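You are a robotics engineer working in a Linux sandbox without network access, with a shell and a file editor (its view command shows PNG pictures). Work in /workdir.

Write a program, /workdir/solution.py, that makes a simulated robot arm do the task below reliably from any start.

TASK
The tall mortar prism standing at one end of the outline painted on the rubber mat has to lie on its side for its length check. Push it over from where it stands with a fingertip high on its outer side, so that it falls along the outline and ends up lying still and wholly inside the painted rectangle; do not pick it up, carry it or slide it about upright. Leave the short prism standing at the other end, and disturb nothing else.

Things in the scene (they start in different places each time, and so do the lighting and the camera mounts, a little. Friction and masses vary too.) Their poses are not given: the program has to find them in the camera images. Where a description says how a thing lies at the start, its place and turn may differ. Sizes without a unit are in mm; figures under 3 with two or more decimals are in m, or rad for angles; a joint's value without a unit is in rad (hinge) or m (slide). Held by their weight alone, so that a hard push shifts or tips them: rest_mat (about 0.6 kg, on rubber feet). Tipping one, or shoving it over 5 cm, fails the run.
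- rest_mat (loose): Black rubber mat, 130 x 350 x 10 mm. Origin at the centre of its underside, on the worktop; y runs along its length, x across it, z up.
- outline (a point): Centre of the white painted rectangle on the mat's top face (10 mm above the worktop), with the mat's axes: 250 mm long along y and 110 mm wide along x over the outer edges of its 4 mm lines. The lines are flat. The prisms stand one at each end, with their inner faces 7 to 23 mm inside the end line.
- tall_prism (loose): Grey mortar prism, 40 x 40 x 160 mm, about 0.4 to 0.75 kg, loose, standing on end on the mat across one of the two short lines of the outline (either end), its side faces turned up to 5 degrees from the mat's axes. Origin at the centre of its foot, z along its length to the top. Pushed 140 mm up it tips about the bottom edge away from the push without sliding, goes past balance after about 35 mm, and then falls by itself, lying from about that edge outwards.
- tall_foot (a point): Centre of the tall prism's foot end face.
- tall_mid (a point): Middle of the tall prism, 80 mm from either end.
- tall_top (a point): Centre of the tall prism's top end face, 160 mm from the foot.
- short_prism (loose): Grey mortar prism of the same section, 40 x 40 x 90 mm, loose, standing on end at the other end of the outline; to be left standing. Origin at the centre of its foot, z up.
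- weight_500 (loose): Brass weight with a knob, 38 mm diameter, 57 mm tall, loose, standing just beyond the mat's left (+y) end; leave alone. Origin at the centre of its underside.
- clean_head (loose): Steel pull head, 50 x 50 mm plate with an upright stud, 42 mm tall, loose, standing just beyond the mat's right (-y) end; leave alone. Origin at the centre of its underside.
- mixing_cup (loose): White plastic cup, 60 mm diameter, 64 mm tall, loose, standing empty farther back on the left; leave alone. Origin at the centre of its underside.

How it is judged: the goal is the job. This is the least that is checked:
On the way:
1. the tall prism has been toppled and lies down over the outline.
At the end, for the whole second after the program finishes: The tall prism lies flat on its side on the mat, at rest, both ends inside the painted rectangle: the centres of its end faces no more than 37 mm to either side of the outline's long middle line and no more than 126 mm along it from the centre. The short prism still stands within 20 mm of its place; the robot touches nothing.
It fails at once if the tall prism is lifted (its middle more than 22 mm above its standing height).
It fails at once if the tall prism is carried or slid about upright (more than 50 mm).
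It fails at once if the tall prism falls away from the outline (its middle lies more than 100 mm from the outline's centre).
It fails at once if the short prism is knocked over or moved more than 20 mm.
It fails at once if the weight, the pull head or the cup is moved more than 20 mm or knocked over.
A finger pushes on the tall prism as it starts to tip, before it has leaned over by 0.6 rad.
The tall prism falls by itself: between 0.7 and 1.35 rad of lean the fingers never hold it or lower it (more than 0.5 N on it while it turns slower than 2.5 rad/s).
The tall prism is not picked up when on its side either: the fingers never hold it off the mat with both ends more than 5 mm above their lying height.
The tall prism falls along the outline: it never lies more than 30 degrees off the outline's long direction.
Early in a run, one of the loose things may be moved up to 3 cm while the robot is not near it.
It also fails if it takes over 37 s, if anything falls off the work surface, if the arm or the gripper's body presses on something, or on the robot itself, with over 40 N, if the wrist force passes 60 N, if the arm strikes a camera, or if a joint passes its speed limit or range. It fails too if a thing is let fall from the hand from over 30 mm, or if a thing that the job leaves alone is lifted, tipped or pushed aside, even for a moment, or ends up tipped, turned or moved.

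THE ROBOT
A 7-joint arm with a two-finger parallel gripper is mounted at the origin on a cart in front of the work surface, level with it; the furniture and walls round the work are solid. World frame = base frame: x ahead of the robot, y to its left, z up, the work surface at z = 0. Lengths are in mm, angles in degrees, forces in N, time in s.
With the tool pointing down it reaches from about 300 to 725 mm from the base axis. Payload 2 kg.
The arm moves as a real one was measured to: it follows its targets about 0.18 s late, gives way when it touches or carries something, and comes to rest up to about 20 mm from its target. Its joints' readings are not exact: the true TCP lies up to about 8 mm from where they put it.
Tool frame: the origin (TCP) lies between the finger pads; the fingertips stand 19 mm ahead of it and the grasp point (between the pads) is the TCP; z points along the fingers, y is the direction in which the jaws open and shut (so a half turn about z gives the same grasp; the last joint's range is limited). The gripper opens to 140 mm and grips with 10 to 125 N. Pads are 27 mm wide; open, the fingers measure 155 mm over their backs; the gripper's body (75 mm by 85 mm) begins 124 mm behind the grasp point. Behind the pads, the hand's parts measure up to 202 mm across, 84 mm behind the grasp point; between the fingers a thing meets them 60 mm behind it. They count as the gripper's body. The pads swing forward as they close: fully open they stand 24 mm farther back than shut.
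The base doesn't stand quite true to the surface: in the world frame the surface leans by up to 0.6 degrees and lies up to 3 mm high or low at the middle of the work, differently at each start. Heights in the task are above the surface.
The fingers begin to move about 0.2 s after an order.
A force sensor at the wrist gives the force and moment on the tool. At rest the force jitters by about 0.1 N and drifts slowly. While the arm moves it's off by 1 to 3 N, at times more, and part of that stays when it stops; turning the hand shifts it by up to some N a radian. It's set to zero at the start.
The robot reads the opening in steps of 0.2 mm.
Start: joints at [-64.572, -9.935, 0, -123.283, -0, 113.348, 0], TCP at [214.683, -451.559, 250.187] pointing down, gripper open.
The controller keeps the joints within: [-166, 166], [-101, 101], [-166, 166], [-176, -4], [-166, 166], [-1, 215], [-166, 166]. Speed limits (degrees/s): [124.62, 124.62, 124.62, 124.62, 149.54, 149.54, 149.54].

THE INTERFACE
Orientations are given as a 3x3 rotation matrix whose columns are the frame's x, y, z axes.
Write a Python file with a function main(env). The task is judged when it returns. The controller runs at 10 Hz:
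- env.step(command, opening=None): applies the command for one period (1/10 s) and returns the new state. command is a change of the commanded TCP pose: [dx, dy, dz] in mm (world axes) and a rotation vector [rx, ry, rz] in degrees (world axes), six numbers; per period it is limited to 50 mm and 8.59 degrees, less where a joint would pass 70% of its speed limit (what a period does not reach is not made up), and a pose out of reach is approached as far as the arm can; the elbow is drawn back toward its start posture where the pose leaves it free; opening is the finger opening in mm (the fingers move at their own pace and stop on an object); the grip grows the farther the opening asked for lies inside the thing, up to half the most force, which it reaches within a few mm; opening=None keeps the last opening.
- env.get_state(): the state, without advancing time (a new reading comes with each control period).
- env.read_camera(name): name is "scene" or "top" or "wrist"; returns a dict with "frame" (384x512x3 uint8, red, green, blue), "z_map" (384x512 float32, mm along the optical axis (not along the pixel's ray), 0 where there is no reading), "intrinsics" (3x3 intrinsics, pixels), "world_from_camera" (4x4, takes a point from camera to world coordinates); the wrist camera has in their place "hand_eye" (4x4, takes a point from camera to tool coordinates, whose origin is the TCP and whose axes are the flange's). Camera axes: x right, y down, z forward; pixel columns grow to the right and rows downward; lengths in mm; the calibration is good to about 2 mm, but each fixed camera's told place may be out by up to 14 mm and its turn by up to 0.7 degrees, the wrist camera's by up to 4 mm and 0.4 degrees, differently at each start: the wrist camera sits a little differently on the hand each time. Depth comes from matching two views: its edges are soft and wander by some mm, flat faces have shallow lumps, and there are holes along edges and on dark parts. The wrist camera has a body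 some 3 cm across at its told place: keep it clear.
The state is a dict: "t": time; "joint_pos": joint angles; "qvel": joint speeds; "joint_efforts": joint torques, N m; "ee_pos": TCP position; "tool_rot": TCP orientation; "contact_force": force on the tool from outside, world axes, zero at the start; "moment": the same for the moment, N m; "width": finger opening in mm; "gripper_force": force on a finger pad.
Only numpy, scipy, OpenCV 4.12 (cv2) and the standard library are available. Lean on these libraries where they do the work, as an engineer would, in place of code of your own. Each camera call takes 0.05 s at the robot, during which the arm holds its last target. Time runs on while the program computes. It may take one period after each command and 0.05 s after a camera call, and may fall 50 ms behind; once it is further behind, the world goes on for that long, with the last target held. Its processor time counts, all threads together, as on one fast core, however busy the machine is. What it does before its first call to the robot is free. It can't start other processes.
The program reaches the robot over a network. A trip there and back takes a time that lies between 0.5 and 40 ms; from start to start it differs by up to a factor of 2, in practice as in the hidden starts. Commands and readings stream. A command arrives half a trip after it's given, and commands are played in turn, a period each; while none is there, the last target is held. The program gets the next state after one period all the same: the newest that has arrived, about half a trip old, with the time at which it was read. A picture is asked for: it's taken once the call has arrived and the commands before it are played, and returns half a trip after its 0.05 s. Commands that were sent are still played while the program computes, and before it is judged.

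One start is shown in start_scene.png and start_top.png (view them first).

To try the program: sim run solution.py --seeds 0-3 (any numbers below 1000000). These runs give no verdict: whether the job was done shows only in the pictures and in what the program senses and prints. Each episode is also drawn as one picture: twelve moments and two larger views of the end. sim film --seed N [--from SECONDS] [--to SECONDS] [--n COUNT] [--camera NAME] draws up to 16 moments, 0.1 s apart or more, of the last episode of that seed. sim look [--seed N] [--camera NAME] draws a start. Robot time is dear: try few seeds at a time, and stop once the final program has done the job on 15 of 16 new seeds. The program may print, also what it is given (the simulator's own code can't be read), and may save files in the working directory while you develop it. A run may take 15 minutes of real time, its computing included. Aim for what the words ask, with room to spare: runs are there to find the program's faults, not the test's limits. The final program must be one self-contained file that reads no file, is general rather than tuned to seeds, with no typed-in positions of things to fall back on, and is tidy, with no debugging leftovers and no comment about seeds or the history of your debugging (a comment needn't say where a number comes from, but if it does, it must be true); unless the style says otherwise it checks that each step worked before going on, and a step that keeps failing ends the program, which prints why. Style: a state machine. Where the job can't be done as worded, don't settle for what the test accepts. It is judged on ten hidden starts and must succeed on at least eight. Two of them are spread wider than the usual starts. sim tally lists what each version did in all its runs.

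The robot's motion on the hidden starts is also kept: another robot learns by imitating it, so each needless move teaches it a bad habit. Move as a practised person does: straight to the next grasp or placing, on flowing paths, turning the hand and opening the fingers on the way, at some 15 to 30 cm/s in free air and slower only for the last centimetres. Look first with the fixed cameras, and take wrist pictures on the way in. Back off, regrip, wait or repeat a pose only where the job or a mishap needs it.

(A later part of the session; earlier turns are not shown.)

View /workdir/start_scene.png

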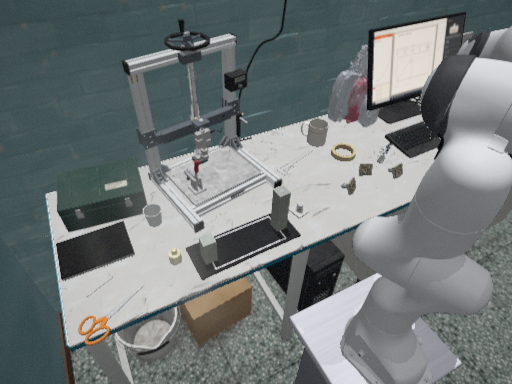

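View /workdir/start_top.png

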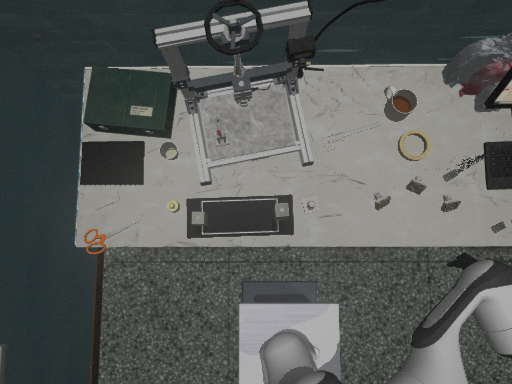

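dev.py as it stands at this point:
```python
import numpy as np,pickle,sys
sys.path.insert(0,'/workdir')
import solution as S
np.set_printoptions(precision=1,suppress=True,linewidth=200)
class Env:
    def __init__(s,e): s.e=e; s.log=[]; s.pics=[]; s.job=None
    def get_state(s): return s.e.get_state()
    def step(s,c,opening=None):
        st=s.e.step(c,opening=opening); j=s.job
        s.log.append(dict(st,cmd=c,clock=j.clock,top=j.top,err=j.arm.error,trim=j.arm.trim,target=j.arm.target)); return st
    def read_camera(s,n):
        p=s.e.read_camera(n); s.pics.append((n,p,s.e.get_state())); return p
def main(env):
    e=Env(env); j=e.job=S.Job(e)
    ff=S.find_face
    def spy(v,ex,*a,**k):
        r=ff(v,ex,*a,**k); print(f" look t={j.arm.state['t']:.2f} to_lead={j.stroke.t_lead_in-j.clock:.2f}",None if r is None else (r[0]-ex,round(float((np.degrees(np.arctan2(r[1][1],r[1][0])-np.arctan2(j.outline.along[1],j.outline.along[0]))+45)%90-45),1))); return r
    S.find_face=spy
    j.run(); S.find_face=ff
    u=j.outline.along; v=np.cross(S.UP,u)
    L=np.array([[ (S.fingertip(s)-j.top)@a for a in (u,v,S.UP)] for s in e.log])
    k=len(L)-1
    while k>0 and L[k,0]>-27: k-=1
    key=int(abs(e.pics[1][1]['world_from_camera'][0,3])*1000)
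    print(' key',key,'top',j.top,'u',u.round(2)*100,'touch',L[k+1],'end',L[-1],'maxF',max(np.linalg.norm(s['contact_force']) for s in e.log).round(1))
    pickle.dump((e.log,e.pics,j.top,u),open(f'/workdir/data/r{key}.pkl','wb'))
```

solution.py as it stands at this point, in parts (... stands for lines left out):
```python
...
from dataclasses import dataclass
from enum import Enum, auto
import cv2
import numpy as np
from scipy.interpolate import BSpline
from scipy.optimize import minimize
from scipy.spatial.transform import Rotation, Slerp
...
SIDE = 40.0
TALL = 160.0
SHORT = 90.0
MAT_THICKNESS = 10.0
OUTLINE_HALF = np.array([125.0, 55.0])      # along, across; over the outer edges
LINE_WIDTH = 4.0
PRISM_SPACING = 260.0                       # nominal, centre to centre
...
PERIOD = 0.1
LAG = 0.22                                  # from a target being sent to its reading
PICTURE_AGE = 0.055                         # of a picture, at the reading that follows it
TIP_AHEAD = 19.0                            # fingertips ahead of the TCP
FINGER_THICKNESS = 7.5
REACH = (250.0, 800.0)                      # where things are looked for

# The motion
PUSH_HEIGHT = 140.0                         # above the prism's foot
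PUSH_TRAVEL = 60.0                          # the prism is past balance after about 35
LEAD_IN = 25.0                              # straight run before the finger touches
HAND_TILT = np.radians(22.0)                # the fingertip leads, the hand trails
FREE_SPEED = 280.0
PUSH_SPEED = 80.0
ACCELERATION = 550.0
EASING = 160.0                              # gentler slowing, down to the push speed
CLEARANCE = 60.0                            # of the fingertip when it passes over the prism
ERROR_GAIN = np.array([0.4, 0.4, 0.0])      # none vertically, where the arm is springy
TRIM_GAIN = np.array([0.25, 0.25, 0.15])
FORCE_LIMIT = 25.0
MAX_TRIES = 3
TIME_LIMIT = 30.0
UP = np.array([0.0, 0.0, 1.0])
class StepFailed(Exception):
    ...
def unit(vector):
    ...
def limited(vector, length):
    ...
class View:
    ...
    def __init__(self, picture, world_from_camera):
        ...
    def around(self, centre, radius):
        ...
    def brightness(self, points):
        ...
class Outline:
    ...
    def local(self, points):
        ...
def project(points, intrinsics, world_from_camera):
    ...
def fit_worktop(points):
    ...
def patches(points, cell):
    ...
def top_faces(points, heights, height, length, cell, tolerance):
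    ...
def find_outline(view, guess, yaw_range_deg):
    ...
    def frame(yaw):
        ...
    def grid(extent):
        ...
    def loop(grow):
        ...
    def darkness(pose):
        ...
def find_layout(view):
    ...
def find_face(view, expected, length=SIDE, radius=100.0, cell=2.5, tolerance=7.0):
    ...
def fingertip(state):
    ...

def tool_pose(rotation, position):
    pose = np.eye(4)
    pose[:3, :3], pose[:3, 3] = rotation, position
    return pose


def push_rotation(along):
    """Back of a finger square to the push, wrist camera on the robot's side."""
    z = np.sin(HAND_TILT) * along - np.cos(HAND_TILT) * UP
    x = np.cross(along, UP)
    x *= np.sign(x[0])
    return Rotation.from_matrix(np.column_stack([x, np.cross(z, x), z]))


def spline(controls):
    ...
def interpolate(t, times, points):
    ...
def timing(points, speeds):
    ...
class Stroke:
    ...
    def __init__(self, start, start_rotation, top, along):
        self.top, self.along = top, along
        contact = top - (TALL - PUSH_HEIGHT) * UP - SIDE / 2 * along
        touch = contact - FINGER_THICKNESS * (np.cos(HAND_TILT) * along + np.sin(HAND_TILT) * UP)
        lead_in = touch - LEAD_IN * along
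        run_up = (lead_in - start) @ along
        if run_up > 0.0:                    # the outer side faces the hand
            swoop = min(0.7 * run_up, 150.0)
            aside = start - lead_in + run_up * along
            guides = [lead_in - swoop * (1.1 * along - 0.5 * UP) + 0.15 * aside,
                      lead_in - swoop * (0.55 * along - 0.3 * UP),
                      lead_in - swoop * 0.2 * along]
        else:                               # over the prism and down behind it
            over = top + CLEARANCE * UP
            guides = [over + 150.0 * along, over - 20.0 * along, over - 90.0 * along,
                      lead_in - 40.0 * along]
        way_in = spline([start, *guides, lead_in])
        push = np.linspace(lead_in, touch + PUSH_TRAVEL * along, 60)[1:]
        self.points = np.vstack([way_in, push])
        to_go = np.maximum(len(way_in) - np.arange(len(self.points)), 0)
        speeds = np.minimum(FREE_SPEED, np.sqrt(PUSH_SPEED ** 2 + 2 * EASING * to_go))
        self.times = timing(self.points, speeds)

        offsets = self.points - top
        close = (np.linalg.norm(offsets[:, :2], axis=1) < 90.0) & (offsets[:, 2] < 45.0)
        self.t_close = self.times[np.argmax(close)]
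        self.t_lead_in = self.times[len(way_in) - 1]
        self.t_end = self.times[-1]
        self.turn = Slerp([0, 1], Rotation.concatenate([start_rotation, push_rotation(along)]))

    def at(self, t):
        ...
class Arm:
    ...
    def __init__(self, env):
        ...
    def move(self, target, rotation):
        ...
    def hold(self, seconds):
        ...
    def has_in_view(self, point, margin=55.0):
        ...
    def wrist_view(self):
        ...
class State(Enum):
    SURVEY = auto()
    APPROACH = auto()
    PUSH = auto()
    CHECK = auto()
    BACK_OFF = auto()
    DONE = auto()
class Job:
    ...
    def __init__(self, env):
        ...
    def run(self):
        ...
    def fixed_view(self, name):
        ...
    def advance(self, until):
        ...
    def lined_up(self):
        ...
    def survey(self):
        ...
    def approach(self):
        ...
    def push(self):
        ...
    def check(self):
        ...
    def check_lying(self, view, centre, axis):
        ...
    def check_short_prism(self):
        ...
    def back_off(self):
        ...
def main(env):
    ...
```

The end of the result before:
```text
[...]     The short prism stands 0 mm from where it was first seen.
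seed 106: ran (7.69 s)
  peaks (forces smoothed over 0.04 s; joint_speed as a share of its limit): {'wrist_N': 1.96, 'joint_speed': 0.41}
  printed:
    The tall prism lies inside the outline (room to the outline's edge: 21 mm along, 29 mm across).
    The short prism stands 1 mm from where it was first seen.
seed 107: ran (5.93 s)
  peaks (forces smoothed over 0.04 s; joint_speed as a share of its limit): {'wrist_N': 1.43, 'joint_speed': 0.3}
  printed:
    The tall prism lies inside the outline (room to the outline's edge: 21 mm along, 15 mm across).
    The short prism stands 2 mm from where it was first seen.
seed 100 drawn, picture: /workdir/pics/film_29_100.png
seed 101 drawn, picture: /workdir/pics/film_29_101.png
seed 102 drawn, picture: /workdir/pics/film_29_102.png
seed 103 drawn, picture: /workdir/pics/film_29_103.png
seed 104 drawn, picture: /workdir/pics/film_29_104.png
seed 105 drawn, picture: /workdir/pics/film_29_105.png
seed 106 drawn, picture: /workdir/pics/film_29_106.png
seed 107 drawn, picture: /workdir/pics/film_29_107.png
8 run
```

```bash
cd /workdir; sim run solution.py --seeds 108-115 | grep -v drawn; python3 - <<'E'
import cv2,glob,numpy as np
ims=[]
for s in range(100,116):
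    f=sorted(glob.glob(f'pics/film_*_{s}.png'))[-1]; im=cv2.imread(f)[675:,:600]
    im=cv2.resize(im[60:380],(480,256)); cv2.putText(im,str(s),(5,25),0,.8,(0,0,255),2); ims.append(im)
cv2.imwrite('v.png',np.vstack([np.hstack(ims[i:i+4]) for i in range(0,16,4)]))
E
sim tally
```

View /workdir/v.png

View /workdir/pics/film_29_104.png

```text
seed 108: ran (5.76 s)
  peaks (forces smoothed over 0.04 s; joint_speed as a share of its limit): {'wrist_N': 1.4, 'joint_speed': 0.29}
  printed:
    The tall prism lies inside the outline (room to the outline's edge: 17 mm along, 23 mm across).
    The short prism stands 2 mm from where it was first seen.
seed 109: ran (7.63 s)
  peaks (forces smoothed over 0.04 s; joint_speed as a share of its limit): {'wrist_N': 1.86, 'joint_speed': 0.44}
  printed:
    The tall prism lies inside the outline (room to the outline's edge: 19 mm along, 33 mm across).
    The short prism stands 2 mm from where it was first seen.
seed 110: ran (7.44 s)
  peaks (forces smoothed over 0.04 s; joint_speed as a share of its limit): {'wrist_N': 1.88, 'joint_speed': 0.43}
  printed:
    The tall prism lies inside the outline (room to the outline's edge: 10 mm along, 31 mm across).
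    The short prism stands 2 mm from where it was first seen.
seed 111: ran (7.45 s)
  peaks (forces smoothed over 0.04 s; joint_speed as a share of its limit): {'wrist_N': 1.82, 'joint_speed': 0.33}
  printed:
    The tall prism lies inside the outline (room to the outline's edge: 19 mm along, 17 mm across).
    The short prism stands 3 mm from where it was first seen.
seed 112: ran (7.92 s)
  peaks (forces smoothed over 0.04 s; joint_speed as a share of its limit): {'wrist_N': 1.86, 'joint_speed': 0.52}
  printed:
    The tall prism lies inside the outline (room to the outline's edge: 17 mm along, 19 mm across).
    The short prism stands 2 mm from where it was first seen.
seed 113: ran (6.0 s)
  peaks (forces smoothed over 0.04 s; joint_speed as a share of its limit): {'wrist_N': 1.14, 'joint_speed': 0.28}
  printed:
    The tall prism lies inside the outline (room to the outline's edge: 19 mm along, 29 mm across).
    The short prism stands 1 mm from where it was first seen.
seed 114: ran (7.56 s)
  peaks (forces smoothed over 0.04 s; joint_speed as a share of its limit): {'wrist_N': 1.82, 'joint_speed': 0.39}
  printed:
    The tall prism lies inside the outline (room to the outline's edge: 12 mm along, 34 mm across).
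    The short prism stands 2 mm from where it was first seen.
seed 115: ran (5.96 s)
  peaks (forces smoothed over 0.04 s; joint_speed as a share of its limit): {'wrist_N': 1.39, 'joint_speed': 0.31}
  printed:
    The tall prism lies inside the outline (room to the outline's edge: 13 mm along, 30 mm across).
    The short prism stands 5 mm from where it was first seen.
8 run
version 1, probe.py: 6 runs, on seeds 0-5; peak wrist force 0 N, highest fall 0 mm, largest shift of a thing to be left alone 0 mm
version 2, probe2.py: 2 runs, on seeds 0-1; peak wrist force 1 N, highest fall 0 mm, largest shift of a thing to be left alone 0 mm
version 3, dev.py: 8 runs, on seeds 0-5; peak wrist force 2 N, highest fall 0 mm, largest shift of a thing to be left alone 0 mm
version 4, f1.py: 2 runs, on seeds 3-4; peak wrist force 2 N, highest fall 0 mm, largest shift of a thing to be left alone 0 mm
version 5, f2.py: 2 runs, on seeds 3-4; peak wrist force 2 N, highest fall 0 mm, largest shift of a thing to be left alone 0 mm
version 6, f3.py: 1 runs, on seeds 3; peak wrist force 2 N, highest fall 0 mm, largest shift of a thing to be left alone 0 mm
version 7, solution.py as it stands: 16 runs, on seeds 100-115; peak wrist force 2 N, highest fall 0 mm, largest shift of a thing to be left alone 0 mm
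```

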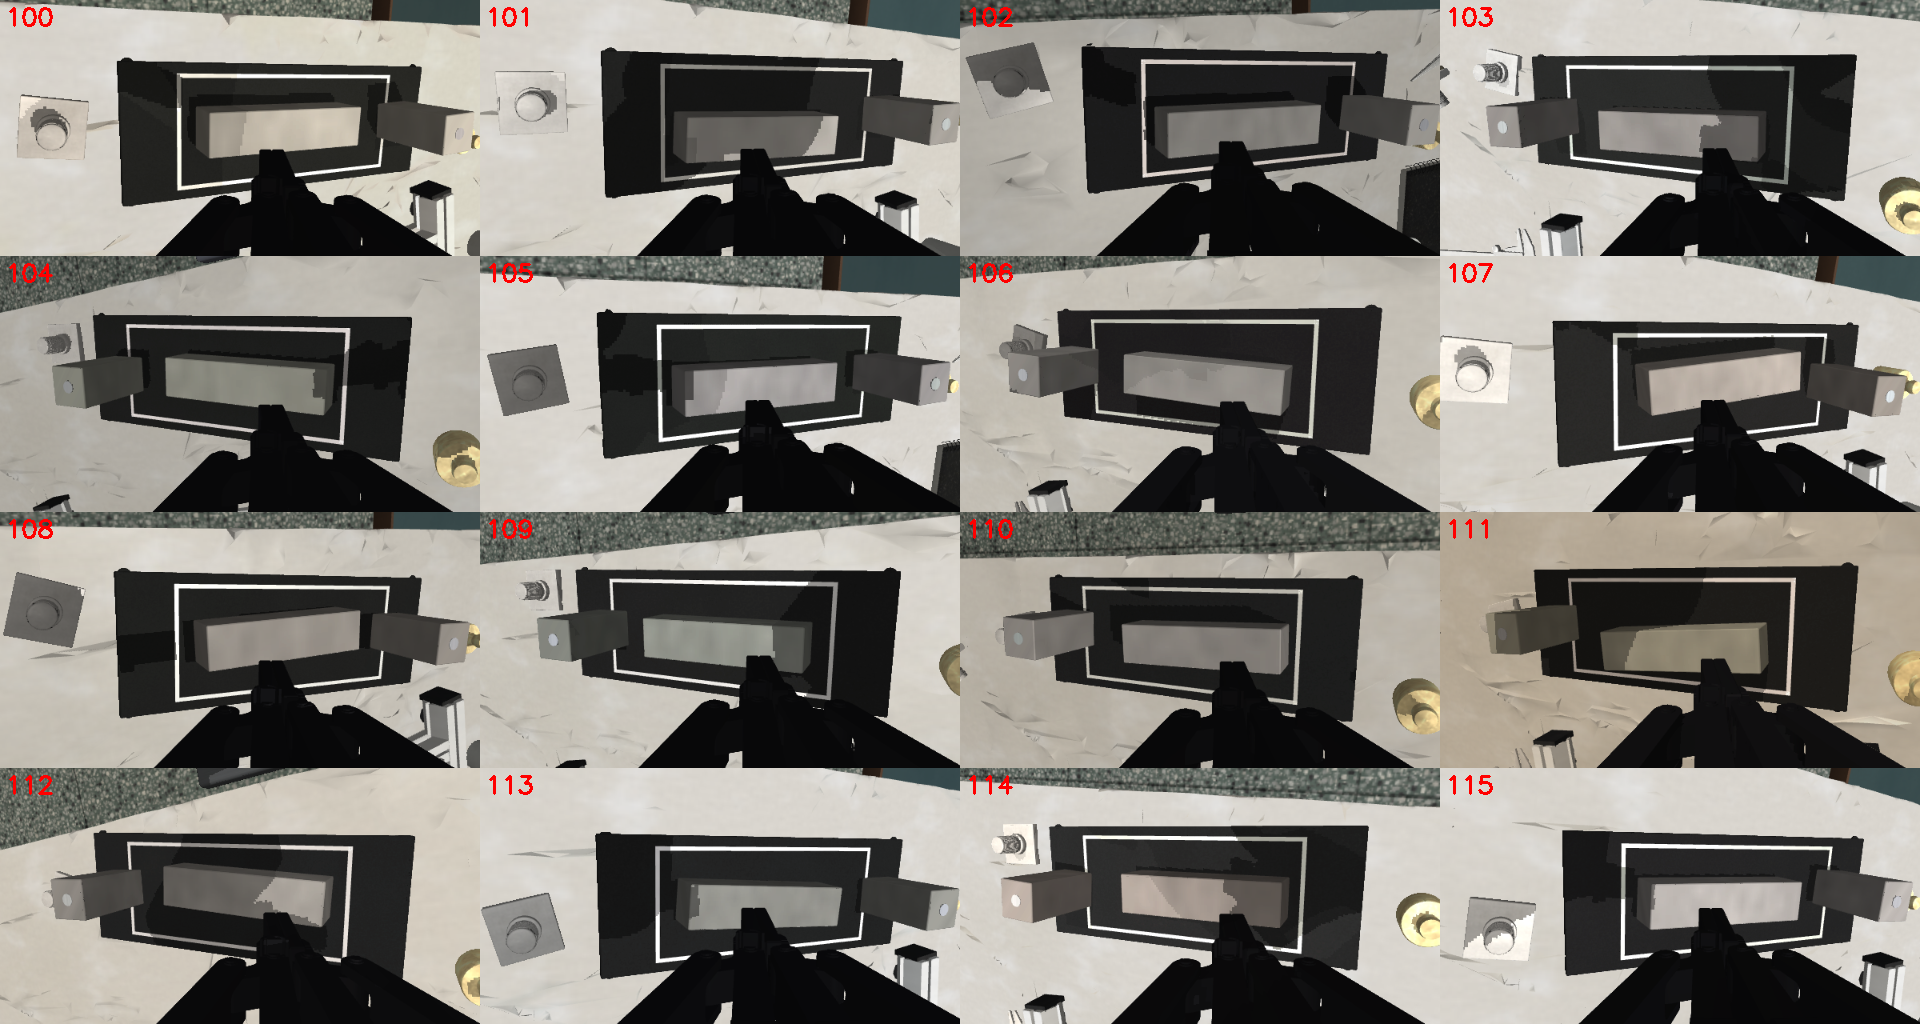

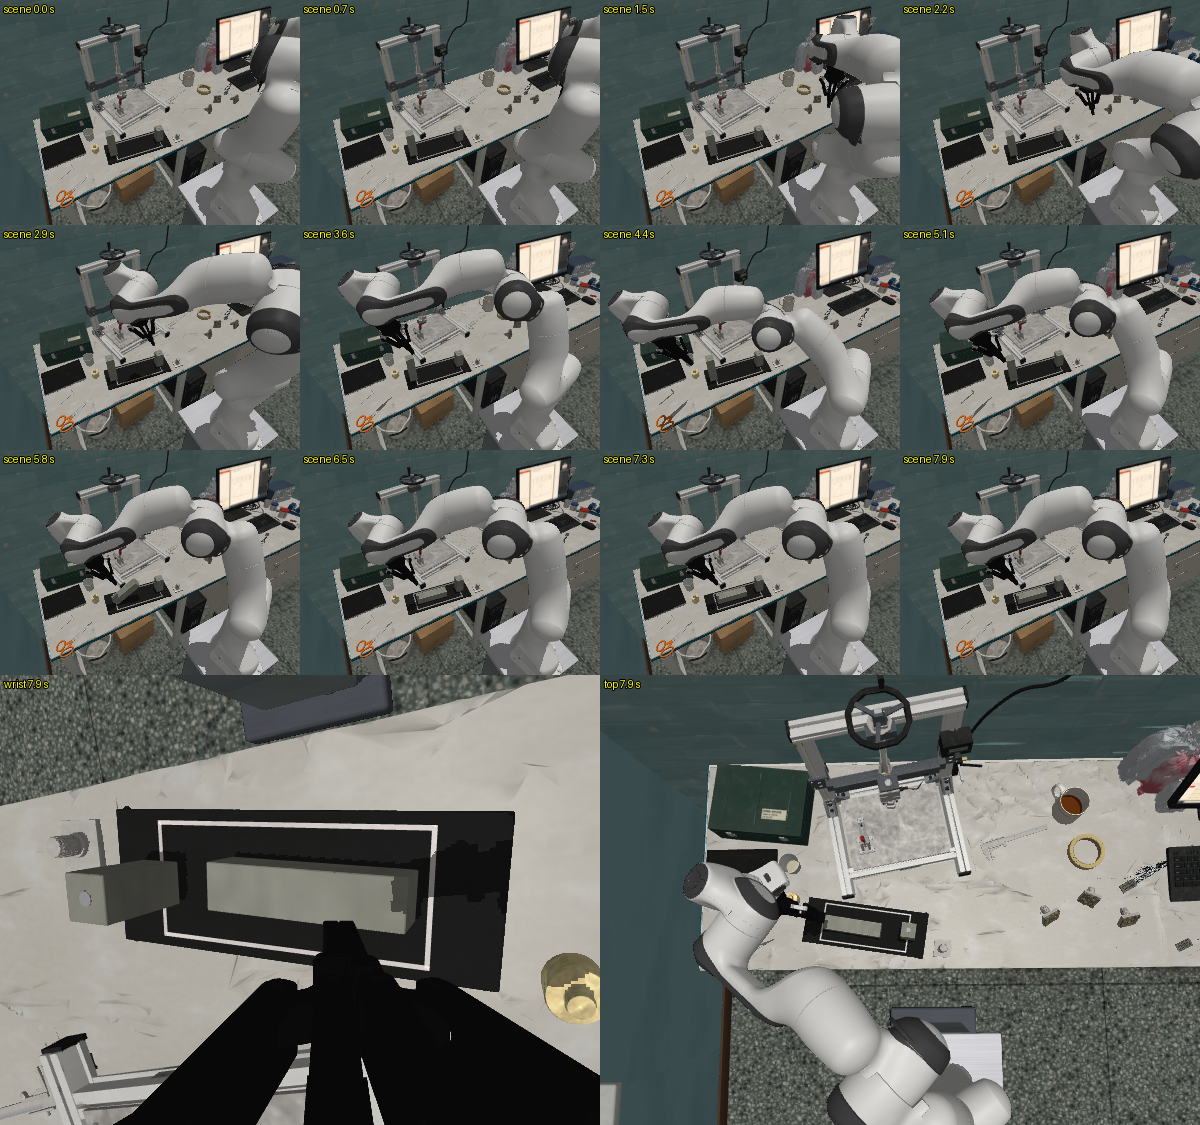

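```bash
cd /workdir; cat > t8.py <<'E'
import numpy as np,pickle,solution as S
from scipy.spatial.transform import Rotation as Ro
DH=[(0,333,0),(0,0,-90),(0,316,90),(82.5,0,90),(-82.5,384,-90),(0,0,90),(88,0,90)]
def fk(q,L):
    T=np.eye(4);Z=[];O=[]
    for (a,d,al),t in zip(DH,q):
        c,s=np.cos(np.radians(al)),np.sin(np.radians(al));ct,st=np.cos(t),np.sin(t)
        T=T@np.array([[ct,-st,0,a],[st*c,ct*c,-s,-s*d],[st*s,ct*s,c,c*d],[0,0,0,1]]);Z.append(T[:3,2]);O.append(T[:3,3])
    p=T[:3,3]+L*T[:3,2]
    return p,T[:3,:3],np.array([np.r_[np.cross(z,p-o)/300,z] for z,o in zip(Z,O)]).T,O
q0=np.radians([-64.572,-9.935,0,-123.283,0,113.348,0]);L=fk(q0,0)[0][2]-250.187
s=pickle.load(open('data/r356924.pkl','rb'))[0][-1];print(L,fk(np.radians(s['joint_pos']),L)[0],s['ee_pos'])
for tilt in (22,12,8):
  S.HAND_TILT=np.radians(tilt)
  for top,yaw in(((469,343),-90),((480,365),-102),((500,380),-105),((520,400),-108),((540,430),-110),((390,420),-72)):
    u=np.array([np.cos(np.radians(yaw)),np.sin(np.radians(yaw)),0]);q=q0.copy();p,R,_,_=fk(q,L+19)
    st=S.Stroke(p,Ro.from_matrix(R),np.array([*top,172.]),u);Q=[];E=[];Y=[]
    for t in np.arange(0,st.t_end,.1):
        g,G=st.at(t)
        for i in range(6):
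            p,R,J,O=fk(q,L+19);e=np.r_[(g-p)/300,(G*Ro.from_matrix(R).inv()).as_rotvec()];Ji=J.T@np.linalg.inv(J@J.T+1e-3*np.eye(6))
            q=q+Ji@e+(np.eye(7)-Ji@J)@(q0-q)*(0.02 if i==0 else 0)
        Q.append(np.degrees(q));E.append(np.linalg.norm(e[:3])*300);Y.append(max(o[1] for o in O))
    Q=np.array(Q);print(tilt,top,'max q4',Q[:,3].max().round(),'speed',(np.abs(np.diff(Q,axis=0)).max()*10/124.6).round(2),'err',round(max(E),1),'wrist y',round(max(Y)))
E
python3 t8.py
```

```text
331.8676737143063 [466.75116912 321.6263236  172.12598044] [466.75116476 321.62698167 172.12751935]
22 (469, 343) max q4 -63.0 speed 1.42 err 0.0 wrist y 561
22 (480, 365) max q4 -32.0 speed 1.54 err 11.6 wrist y 574
22 (500, 380) max q4 -16.0 speed 1.85 err 121.6 wrist y 563
22 (520, 400) max q4 55.0 speed 5.1 err 110.1 wrist y 566
22 (540, 430) max q4 68.0 speed 9.63 err 325.9 wrist y 581
22 (390, 420) max q4 -75.0 speed 0.99 err 0.0 wrist y 627
12 (469, 343) max q4 -80.0 speed 0.8 err 0.0 wrist y 502
12 (480, 365) max q4 -63.0 speed 1.01 err 0.0 wrist y 521
12 (500, 380) max q4 -45.0 speed 1.02 err 0.0 wrist y 534
12 (520, 400) max q4 32.0 speed 1.66 err 28.0 wrist y 541
12 (540, 430) max q4 -14.0 speed 4.2 err 232.2 wrist y 547
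12 (390, 420) max q4 -87.0 speed 1.51 err 2.4 wrist y 572
8 (469, 343) max q4 -86.0 speed 0.65 err 0.0 wrist y 478
8 (480, 365) max q4 -72.0 speed 0.93 err 0.0 wrist y 497
8 (500, 380) max q4 -59.0 speed 0.91 err 0.0 wrist y 510
8 (520, 400) max q4 -30.0 speed 0.85 err 0.0 wrist y 529
8 (540, 430) max q4 -17.0 speed 3.01 err 85.6 wrist y 538
8 (390, 420) max q4 -91.0 speed 1.18 err 0.0 wrist y 549
```

```bash
cd /workdir; python3 - <<'E'
s=open('solution.py').read()
def rep(a,b):
    global s
    assert a in s,a
    s=s.replace(a,b)
rep('''HAND_TILT = np.radians(22.0)                # the fingertip leads, the hand trails
''','''NEAR_TILT = np.radians(22.0)                # fingertip leading, so the camera looks ahead
FAR_TILT = np.radians(5.0)                  # nearly upright, to keep the wrist within reach
''')
rep("def push_rotation(along):","def push_rotation(along, tilt):")
rep("np.sin(HAND_TILT) * along - np.cos(HAND_TILT) * UP","np.sin(tilt) * along - np.cos(tilt) * UP")
rep('''        touch = contact - FINGER_THICKNESS * (np.cos(HAND_TILT) * along + np.sin(HAND_TILT) * UP)
        lead_in = touch - LEAD_IN * along
        run_up = (lead_in - start) @ along
        if run_up > 0.0:                    # the outer side faces the hand
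''','''        facing = (contact - start) @ along > 2 * LEAD_IN    # the outer side faces the hand
        tilt = NEAR_TILT if facing else FAR_TILT
        touch = contact - FINGER_THICKNESS * (np.cos(tilt) * along + np.sin(tilt) * UP)
        lead_in = touch - LEAD_IN * along
        if facing:
            run_up = (lead_in - start) @ along
''')
rep('''        self.turn = Slerp([0, 1], Rotation.concatenate([start_rotation, push_rotation(along)]))
''','''        rotations = Rotation.concatenate([start_rotation, push_rotation(along, tilt)])
        self.turn = Slerp([0, 1], rotations)
''')
open('solution.py','w').write(s)
E
sed -i 's/for tilt in (22,12,8)/for tilt in (5,)/; s/S.HAND_TILT/S.FAR_TILT/; s/(390,420),-72))/(390,420),-72),((530,-150),108),((380,-150),72))/' t8.py; python3 t8.py; sim run dev.py --seeds 104; sim run f2.py --seeds 104
```

```text
331.8676737143063 [466.75116912 321.6263236  172.12598044] [466.75116476 321.62698167 172.12751935]
5 (469, 343) max q4 -90.0 speed 0.59 err 0.0 wrist y 460
5 (480, 365) max q4 -78.0 speed 0.87 err 0.0 wrist y 479
5 (500, 380) max q4 -67.0 speed 0.78 err 0.0 wrist y 493
5 (520, 400) max q4 -50.0 speed 0.8 err 0.0 wrist y 511
5 (540, 430) max q4 -4.0 speed 1.77 err 28.0 wrist y 532
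5 (390, 420) max q4 -95.0 speed 0.82 err 0.0 wrist y 531
5 (530, -150) max q4 -75.0 speed 0.41 err 0.0 wrist y 49
5 (380, -150) max q4 -123.0 speed 0.37 err 0.0 wrist y 66
seed 104: ran (8.04 s, 0.12 s of it while the program computed)
  peaks (forces smoothed over 0.04 s; joint_speed as a share of its limit): {'wrist_N': 1.74, 'joint_speed': 0.44}
  printed:
     look t=3.48 to_lead=1.27 (array([ 17.7, -10.7,  10.7]), -1.9)
     look t=4.53 to_lead=0.21 (array([-0.2,  2.7,  2.6]), -0.5)
     look t=6.50 to_lead=-1.14 (array([-0.9, -2. , -2.2]), -1.3)
     look t=6.67 to_lead=-1.14 (array([-1.3, -3. , -2.2]), -1.3)
    The tall prism lies inside the outline (room to the outline's edge: 14 mm along, 30 mm across).
     look t=6.67 to_lead=-1.14 (array([0.5, 0.1, 2.3]), -3.3)
    The short prism stands 2 mm from where it was first seen.
     key 328822 top [475.1 346.9 178. ] u [-15. -99.   0.] touch [-24.9   1.5 -18.6] end [ 33.9  -1.4 -21.1] maxF 4.6
seed 104 drawn, picture: /workdir/pics/film_38_104.png
1 run
seed 104: ran (8.33 s, 0.11 s of it while the program computed)
  peaks (forces smoothed over 0.04 s; joint_speed as a share of its limit): {'wrist_N': 2.4, 'joint_speed': 0.42}
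  printed:
     look t=3.57 to_lead=1.30 None
     look t=3.83 to_lead=1.04 None
     look t=4.09 to_lead=0.79 (array([ 37.7, -52.9,  12. ]), -3.3)
     look t=4.66 to_lead=0.23 (array([-1. ,  2.3,  0.4]), -0.9)
     look t=6.72 to_lead=-1.14 (array([-1.6, -3.1, -1.2]), -1.7)
     look t=6.89 to_lead=-1.14 (array([-1.2, -2. , -1.2]), -1.6)
    The tall prism lies inside the outline (room to the outline's edge: 12 mm along, 30 mm across).
     look t=6.89 to_lead=-1.14 None
     look t=6.89 to_lead=-1.14 (array([ 2.5, -2.5, -0.2]), -2.2)
    The short prism stands 4 mm from where it was first seen.
     key 328822 top [475.5 347.6 177. ] u [-15. -99.   0.] touch [-25.4   0.7 -17.7] end [ 34.2  -1.2 -21. ] maxF 5.6
seed 104 drawn, picture: /workdir/pics/film_39_104.png
1 run
```

```bash
cd /workdir; sim run solution.py --seeds 200-207 | grep -v -e drawn -e printed
```

```text
seed 200: ran (7.82 s)
  peaks (forces smoothed over 0.04 s; joint_speed as a share of its limit): {'wrist_N': 1.65, 'joint_speed': 0.36}
    The tall prism lies inside the outline (room to the outline's edge: 16 mm along, 32 mm across).
    The short prism stands 1 mm from where it was first seen.
seed 201: ran (7.3 s)
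  peaks (forces smoothed over 0.04 s; joint_speed as a share of its limit): {'wrist_N': 1.61, 'joint_speed': 0.22}
    The tall prism lies inside the outline (room to the outline's edge: 17 mm along, 32 mm across).
    The short prism stands 4 mm from where it was first seen.
seed 202: ran (6.07 s)
  peaks (forces smoothed over 0.04 s; joint_speed as a share of its limit): {'wrist_N': 1.33, 'joint_speed': 0.28}
    The tall prism lies inside the outline (room to the outline's edge: 21 mm along, 20 mm across).
    The short prism stands 1 mm from where it was first seen.
seed 203: ran (6.3 s)
  peaks (forces smoothed over 0.04 s; joint_speed as a share of its limit): {'wrist_N': 1.49, 'joint_speed': 0.26}
    The tall prism lies inside the outline (room to the outline's edge: 13 mm along, 28 mm across).
    The short prism stands 5 mm from where it was first seen.
seed 204: ran (7.83 s)
  peaks (forces smoothed over 0.04 s; joint_speed as a share of its limit): {'wrist_N': 1.65, 'joint_speed': 0.38}
    The tall prism lies inside the outline (room to the outline's edge: 22 mm along, 19 mm across).
    The short prism stands 2 mm from where it was first seen.
seed 205: ran (7.9 s)
  peaks (forces smoothed over 0.04 s; joint_speed as a share of its limit): {'wrist_N': 1.78, 'joint_speed': 0.29}
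    The tall prism lies inside the outline (room to the outline's edge: 9 mm along, 25 mm across).
    The short prism stands 2 mm from where it was first seen.
seed 206: ran (6.31 s)
  peaks (forces smoothed over 0.04 s; joint_speed as a share of its limit): {'wrist_N': 1.46, 'joint_speed': 0.25}
    The tall prism lies inside the outline (room to the outline's edge: 13 mm along, 27 mm across).
    The short prism stands 5 mm from where it was first seen.
seed 207: ran (5.95 s)
  peaks (forces smoothed over 0.04 s; joint_speed as a share of its limit): {'wrist_N': 1.29, 'joint_speed': 0.29}
    The tall prism lies inside the outline (room to the outline's edge: 24 mm along, 25 mm across).
    The short prism stands 2 mm from where it was first seen.
8 run
```

```bash
cd /workdir; sim run solution.py --seeds 208-215 | grep -v -e drawn -e printed; python3 - <<'E'
import cv2,glob,numpy as np
ims=[]
for s in range(200,216):
    f=sorted(glob.glob(f'pics/film_*_{s}.png'))[-1]; im=cv2.imread(f)[675:,:600]
    im=cv2.resize(im[60:380],(480,256)); cv2.putText(im,str(s),(5,25),0,.8,(0,0,255),2); ims.append(im)
cv2.imwrite('v.png',np.vstack([np.hstack(ims[i:i+4]) for i in range(0,16,4)]))
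E
sim tally; sim film --seed 205 --from 4.9 --to 6.4 --n 16 --camera wrist; grep -n -i -e seed -e HAND_TILT -e 'open(' solution.py
```

View /workdir/v.png

```text
seed 208: ran (5.82 s)
  peaks (forces smoothed over 0.04 s; joint_speed as a share of its limit): {'wrist_N': 1.4, 'joint_speed': 0.3}
    The tall prism lies inside the outline (room to the outline's edge: 8 mm along, 19 mm across).
    The short prism stands 3 mm from where it was first seen.
seed 209: ran (7.92 s)
  peaks (forces smoothed over 0.04 s; joint_speed as a share of its limit): {'wrist_N': 1.57, 'joint_speed': 0.28}
    The tall prism lies inside the outline (room to the outline's edge: 16 mm along, 33 mm across).
    The short prism stands 2 mm from where it was first seen.
seed 210: ran (6.2 s)
  peaks (forces smoothed over 0.04 s; joint_speed as a share of its limit): {'wrist_N': 1.44, 'joint_speed': 0.26}
    The tall prism lies inside the outline (room to the outline's edge: 19 mm along, 28 mm across).
    The short prism stands 1 mm from where it was first seen.
seed 211: ran (7.66 s)
  peaks (forces smoothed over 0.04 s; joint_speed as a share of its limit): {'wrist_N': 1.68, 'joint_speed': 0.3}
    The tall prism lies inside the outline (room to the outline's edge: 10 mm along, 31 mm across).
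    The short prism stands 3 mm from where it was first seen.
seed 212: ran (5.8 s)
  peaks (forces smoothed over 0.04 s; joint_speed as a share of its limit): {'wrist_N': 1.15, 'joint_speed': 0.31}
    The tall prism lies inside the outline (room to the outline's edge: 21 mm along, 27 mm across).
    The short prism stands 2 mm from where it was first seen.
seed 213: ran (7.42 s)
  peaks (forces smoothed over 0.04 s; joint_speed as a share of its limit): {'wrist_N': 1.7, 'joint_speed': 0.26}
    The tall prism lies inside the outline (room to the outline's edge: 10 mm along, 21 mm across).
    The short prism stands 1 mm from where it was first seen.
seed 214: ran (6.04 s)
  peaks (forces smoothed over 0.04 s; joint_speed as a share of its limit): {'wrist_N': 1.34, 'joint_speed': 0.3}
    The tall prism lies inside the outline (room to the outline's edge: 16 mm along, 22 mm across).
    The short prism stands 2 mm from where it was first seen.
seed 215: ran (7.4 s)
  peaks (forces smoothed over 0.04 s; joint_speed as a share of its limit): {'wrist_N': 1.87, 'joint_speed': 0.23}
    The tall prism lies inside the outline (room to the outline's edge: 24 mm along, 33 mm across).
    The short prism stands 2 mm from where it was first seen.
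8 run
version 1, probe.py: 6 runs, on seeds 0-5; peak wrist force 0 N, highest fall 0 mm, largest shift of a thing to be left alone 0 mm
version 2, probe2.py: 2 runs, on seeds 0-1; peak wrist force 1 N, highest fall 0 mm, largest shift of a thing to be left alone 0 mm
version 3, dev.py: 9 runs, on seeds 0-5,104; peak wrist force 2 N, highest fall 0 mm, largest shift of a thing to be left alone 0 mm
version 4, f1.py: 2 runs, on seeds 3-4; peak wrist force 2 N, highest fall 0 mm, largest shift of a thing to be left alone 0 mm
version 5, f2.py: 3 runs, on seeds 3-4,104; peak wrist force 2 N, highest fall 0 mm, largest shift of a thing to be left alone 0 mm
version 6, f3.py: 1 runs, on seeds 3; peak wrist force 2 N, highest fall 0 mm, largest shift of a thing to be left alone 0 mm
version 7, solution.py: 16 runs, on seeds 100-115; peak wrist force 2 N, highest fall 0 mm, largest shift of a thing to be left alone 0 mm
version 8, solution.py as it stands: 16 runs, on seeds 200-215; peak wrist force 2 N, highest fall 0 mm, largest shift of a thing to be left alone 0 mm
picture: /workdir/pics/part_1_205.png
```

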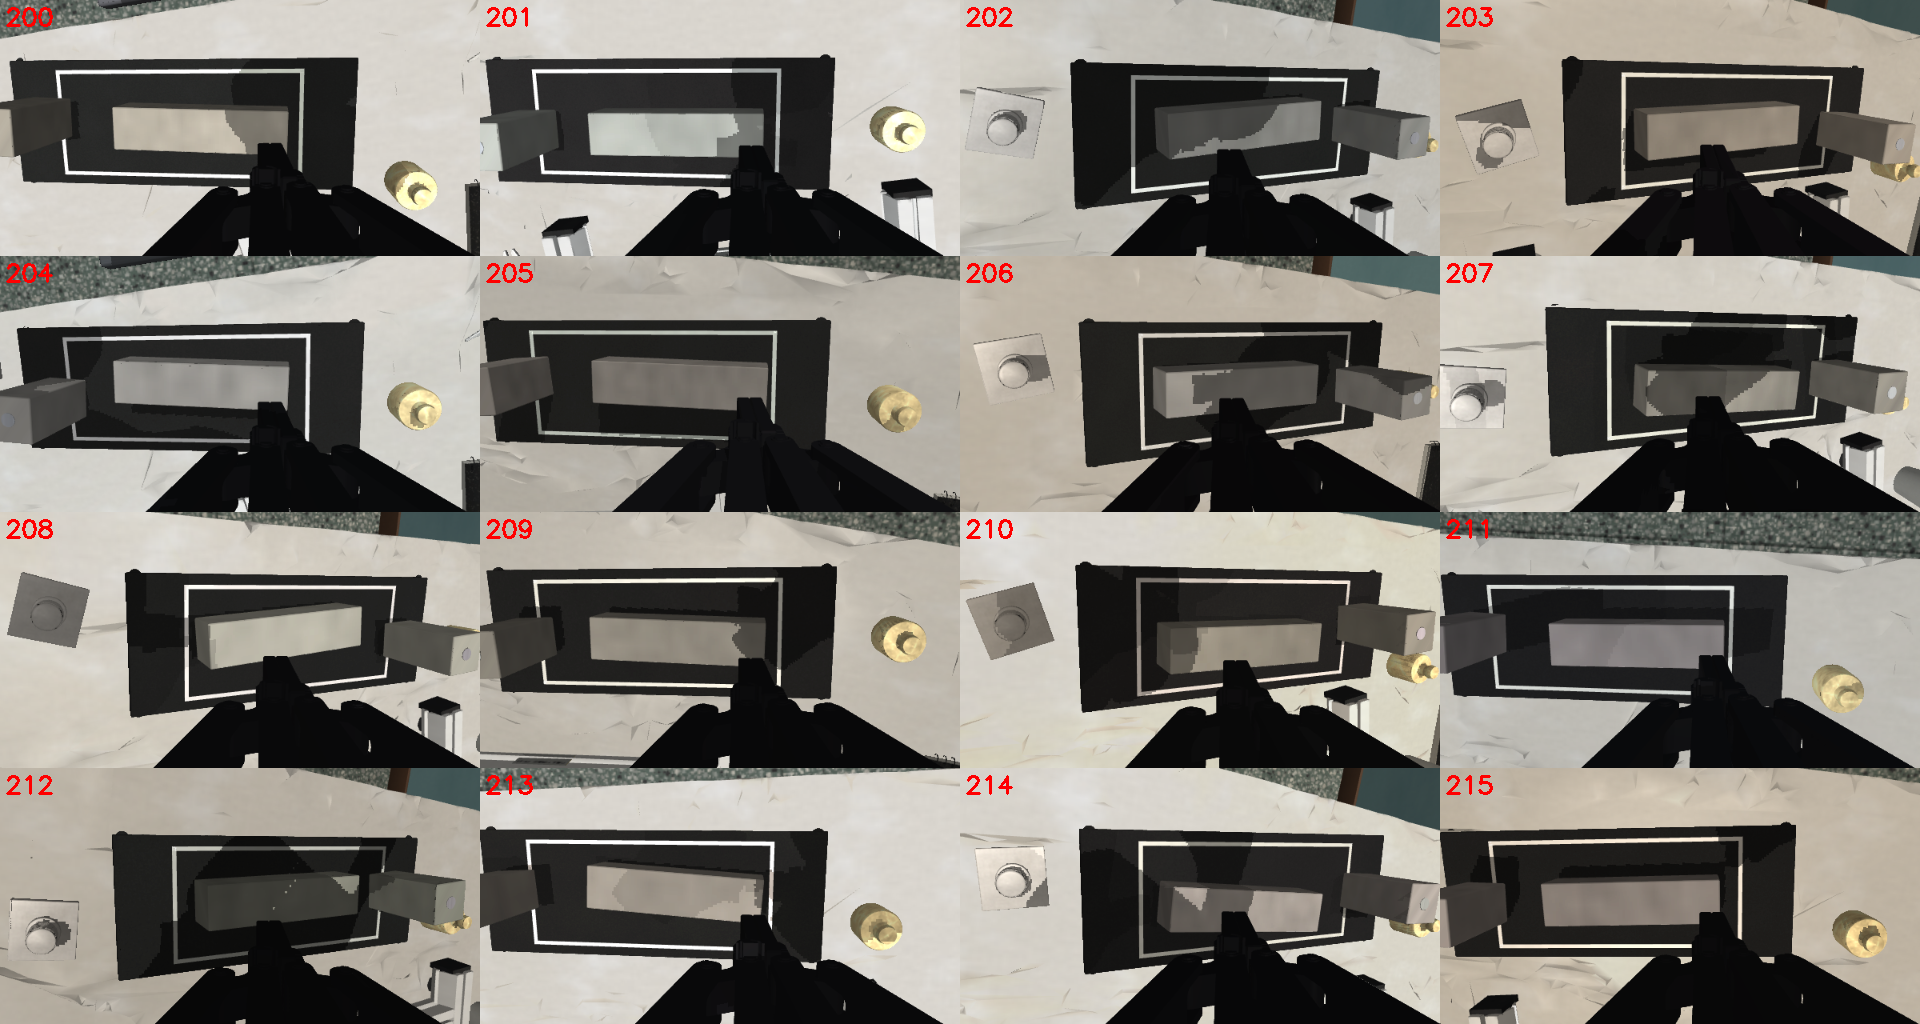

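View /workdir/pics/part_1_205.png

```bash
cd /workdir; mkdir -p scratch; mv t?.py f?.py dev.py probe*.py viz*.py v.png w.png data scratch/; rm -rf __pycache__; ls
```

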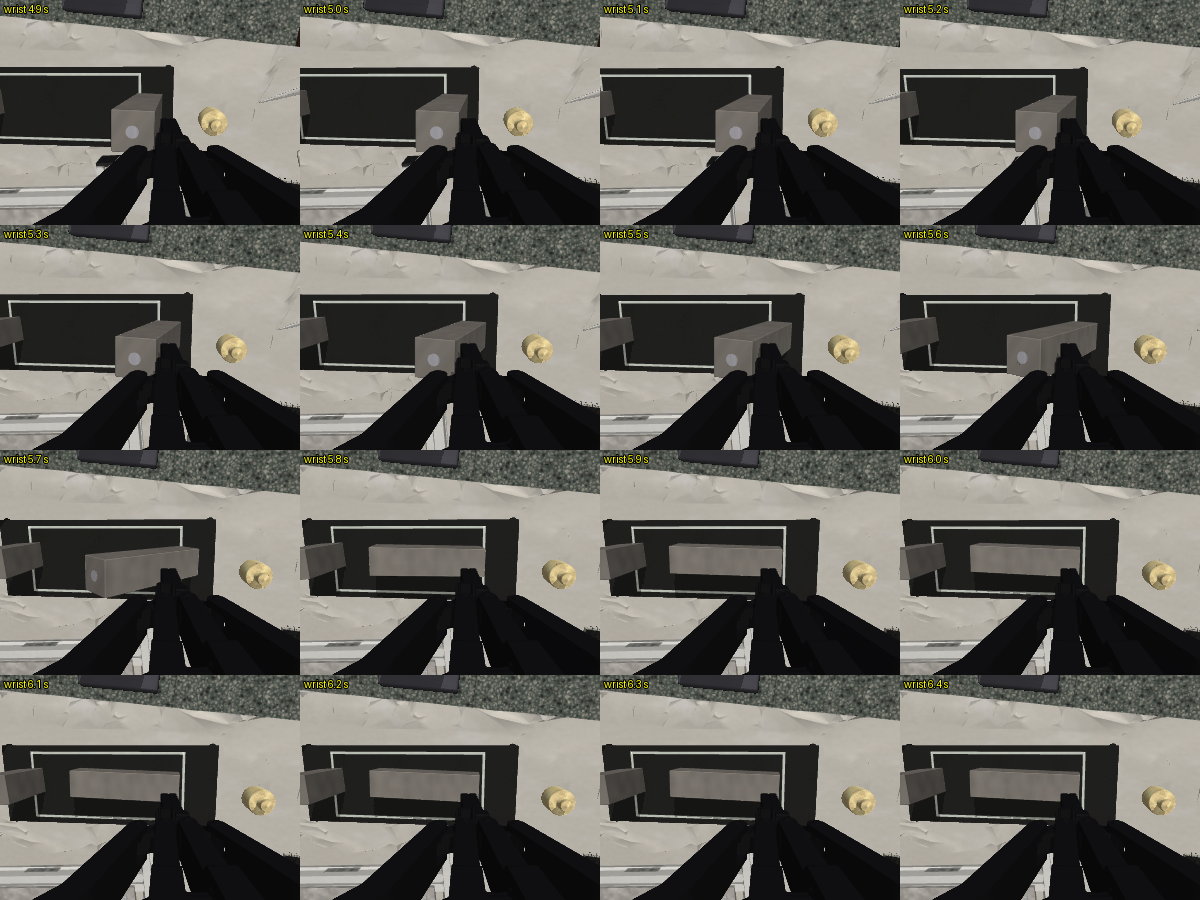

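```text
pics
scratch
solution.py
start_scene.png
start_top.png
```

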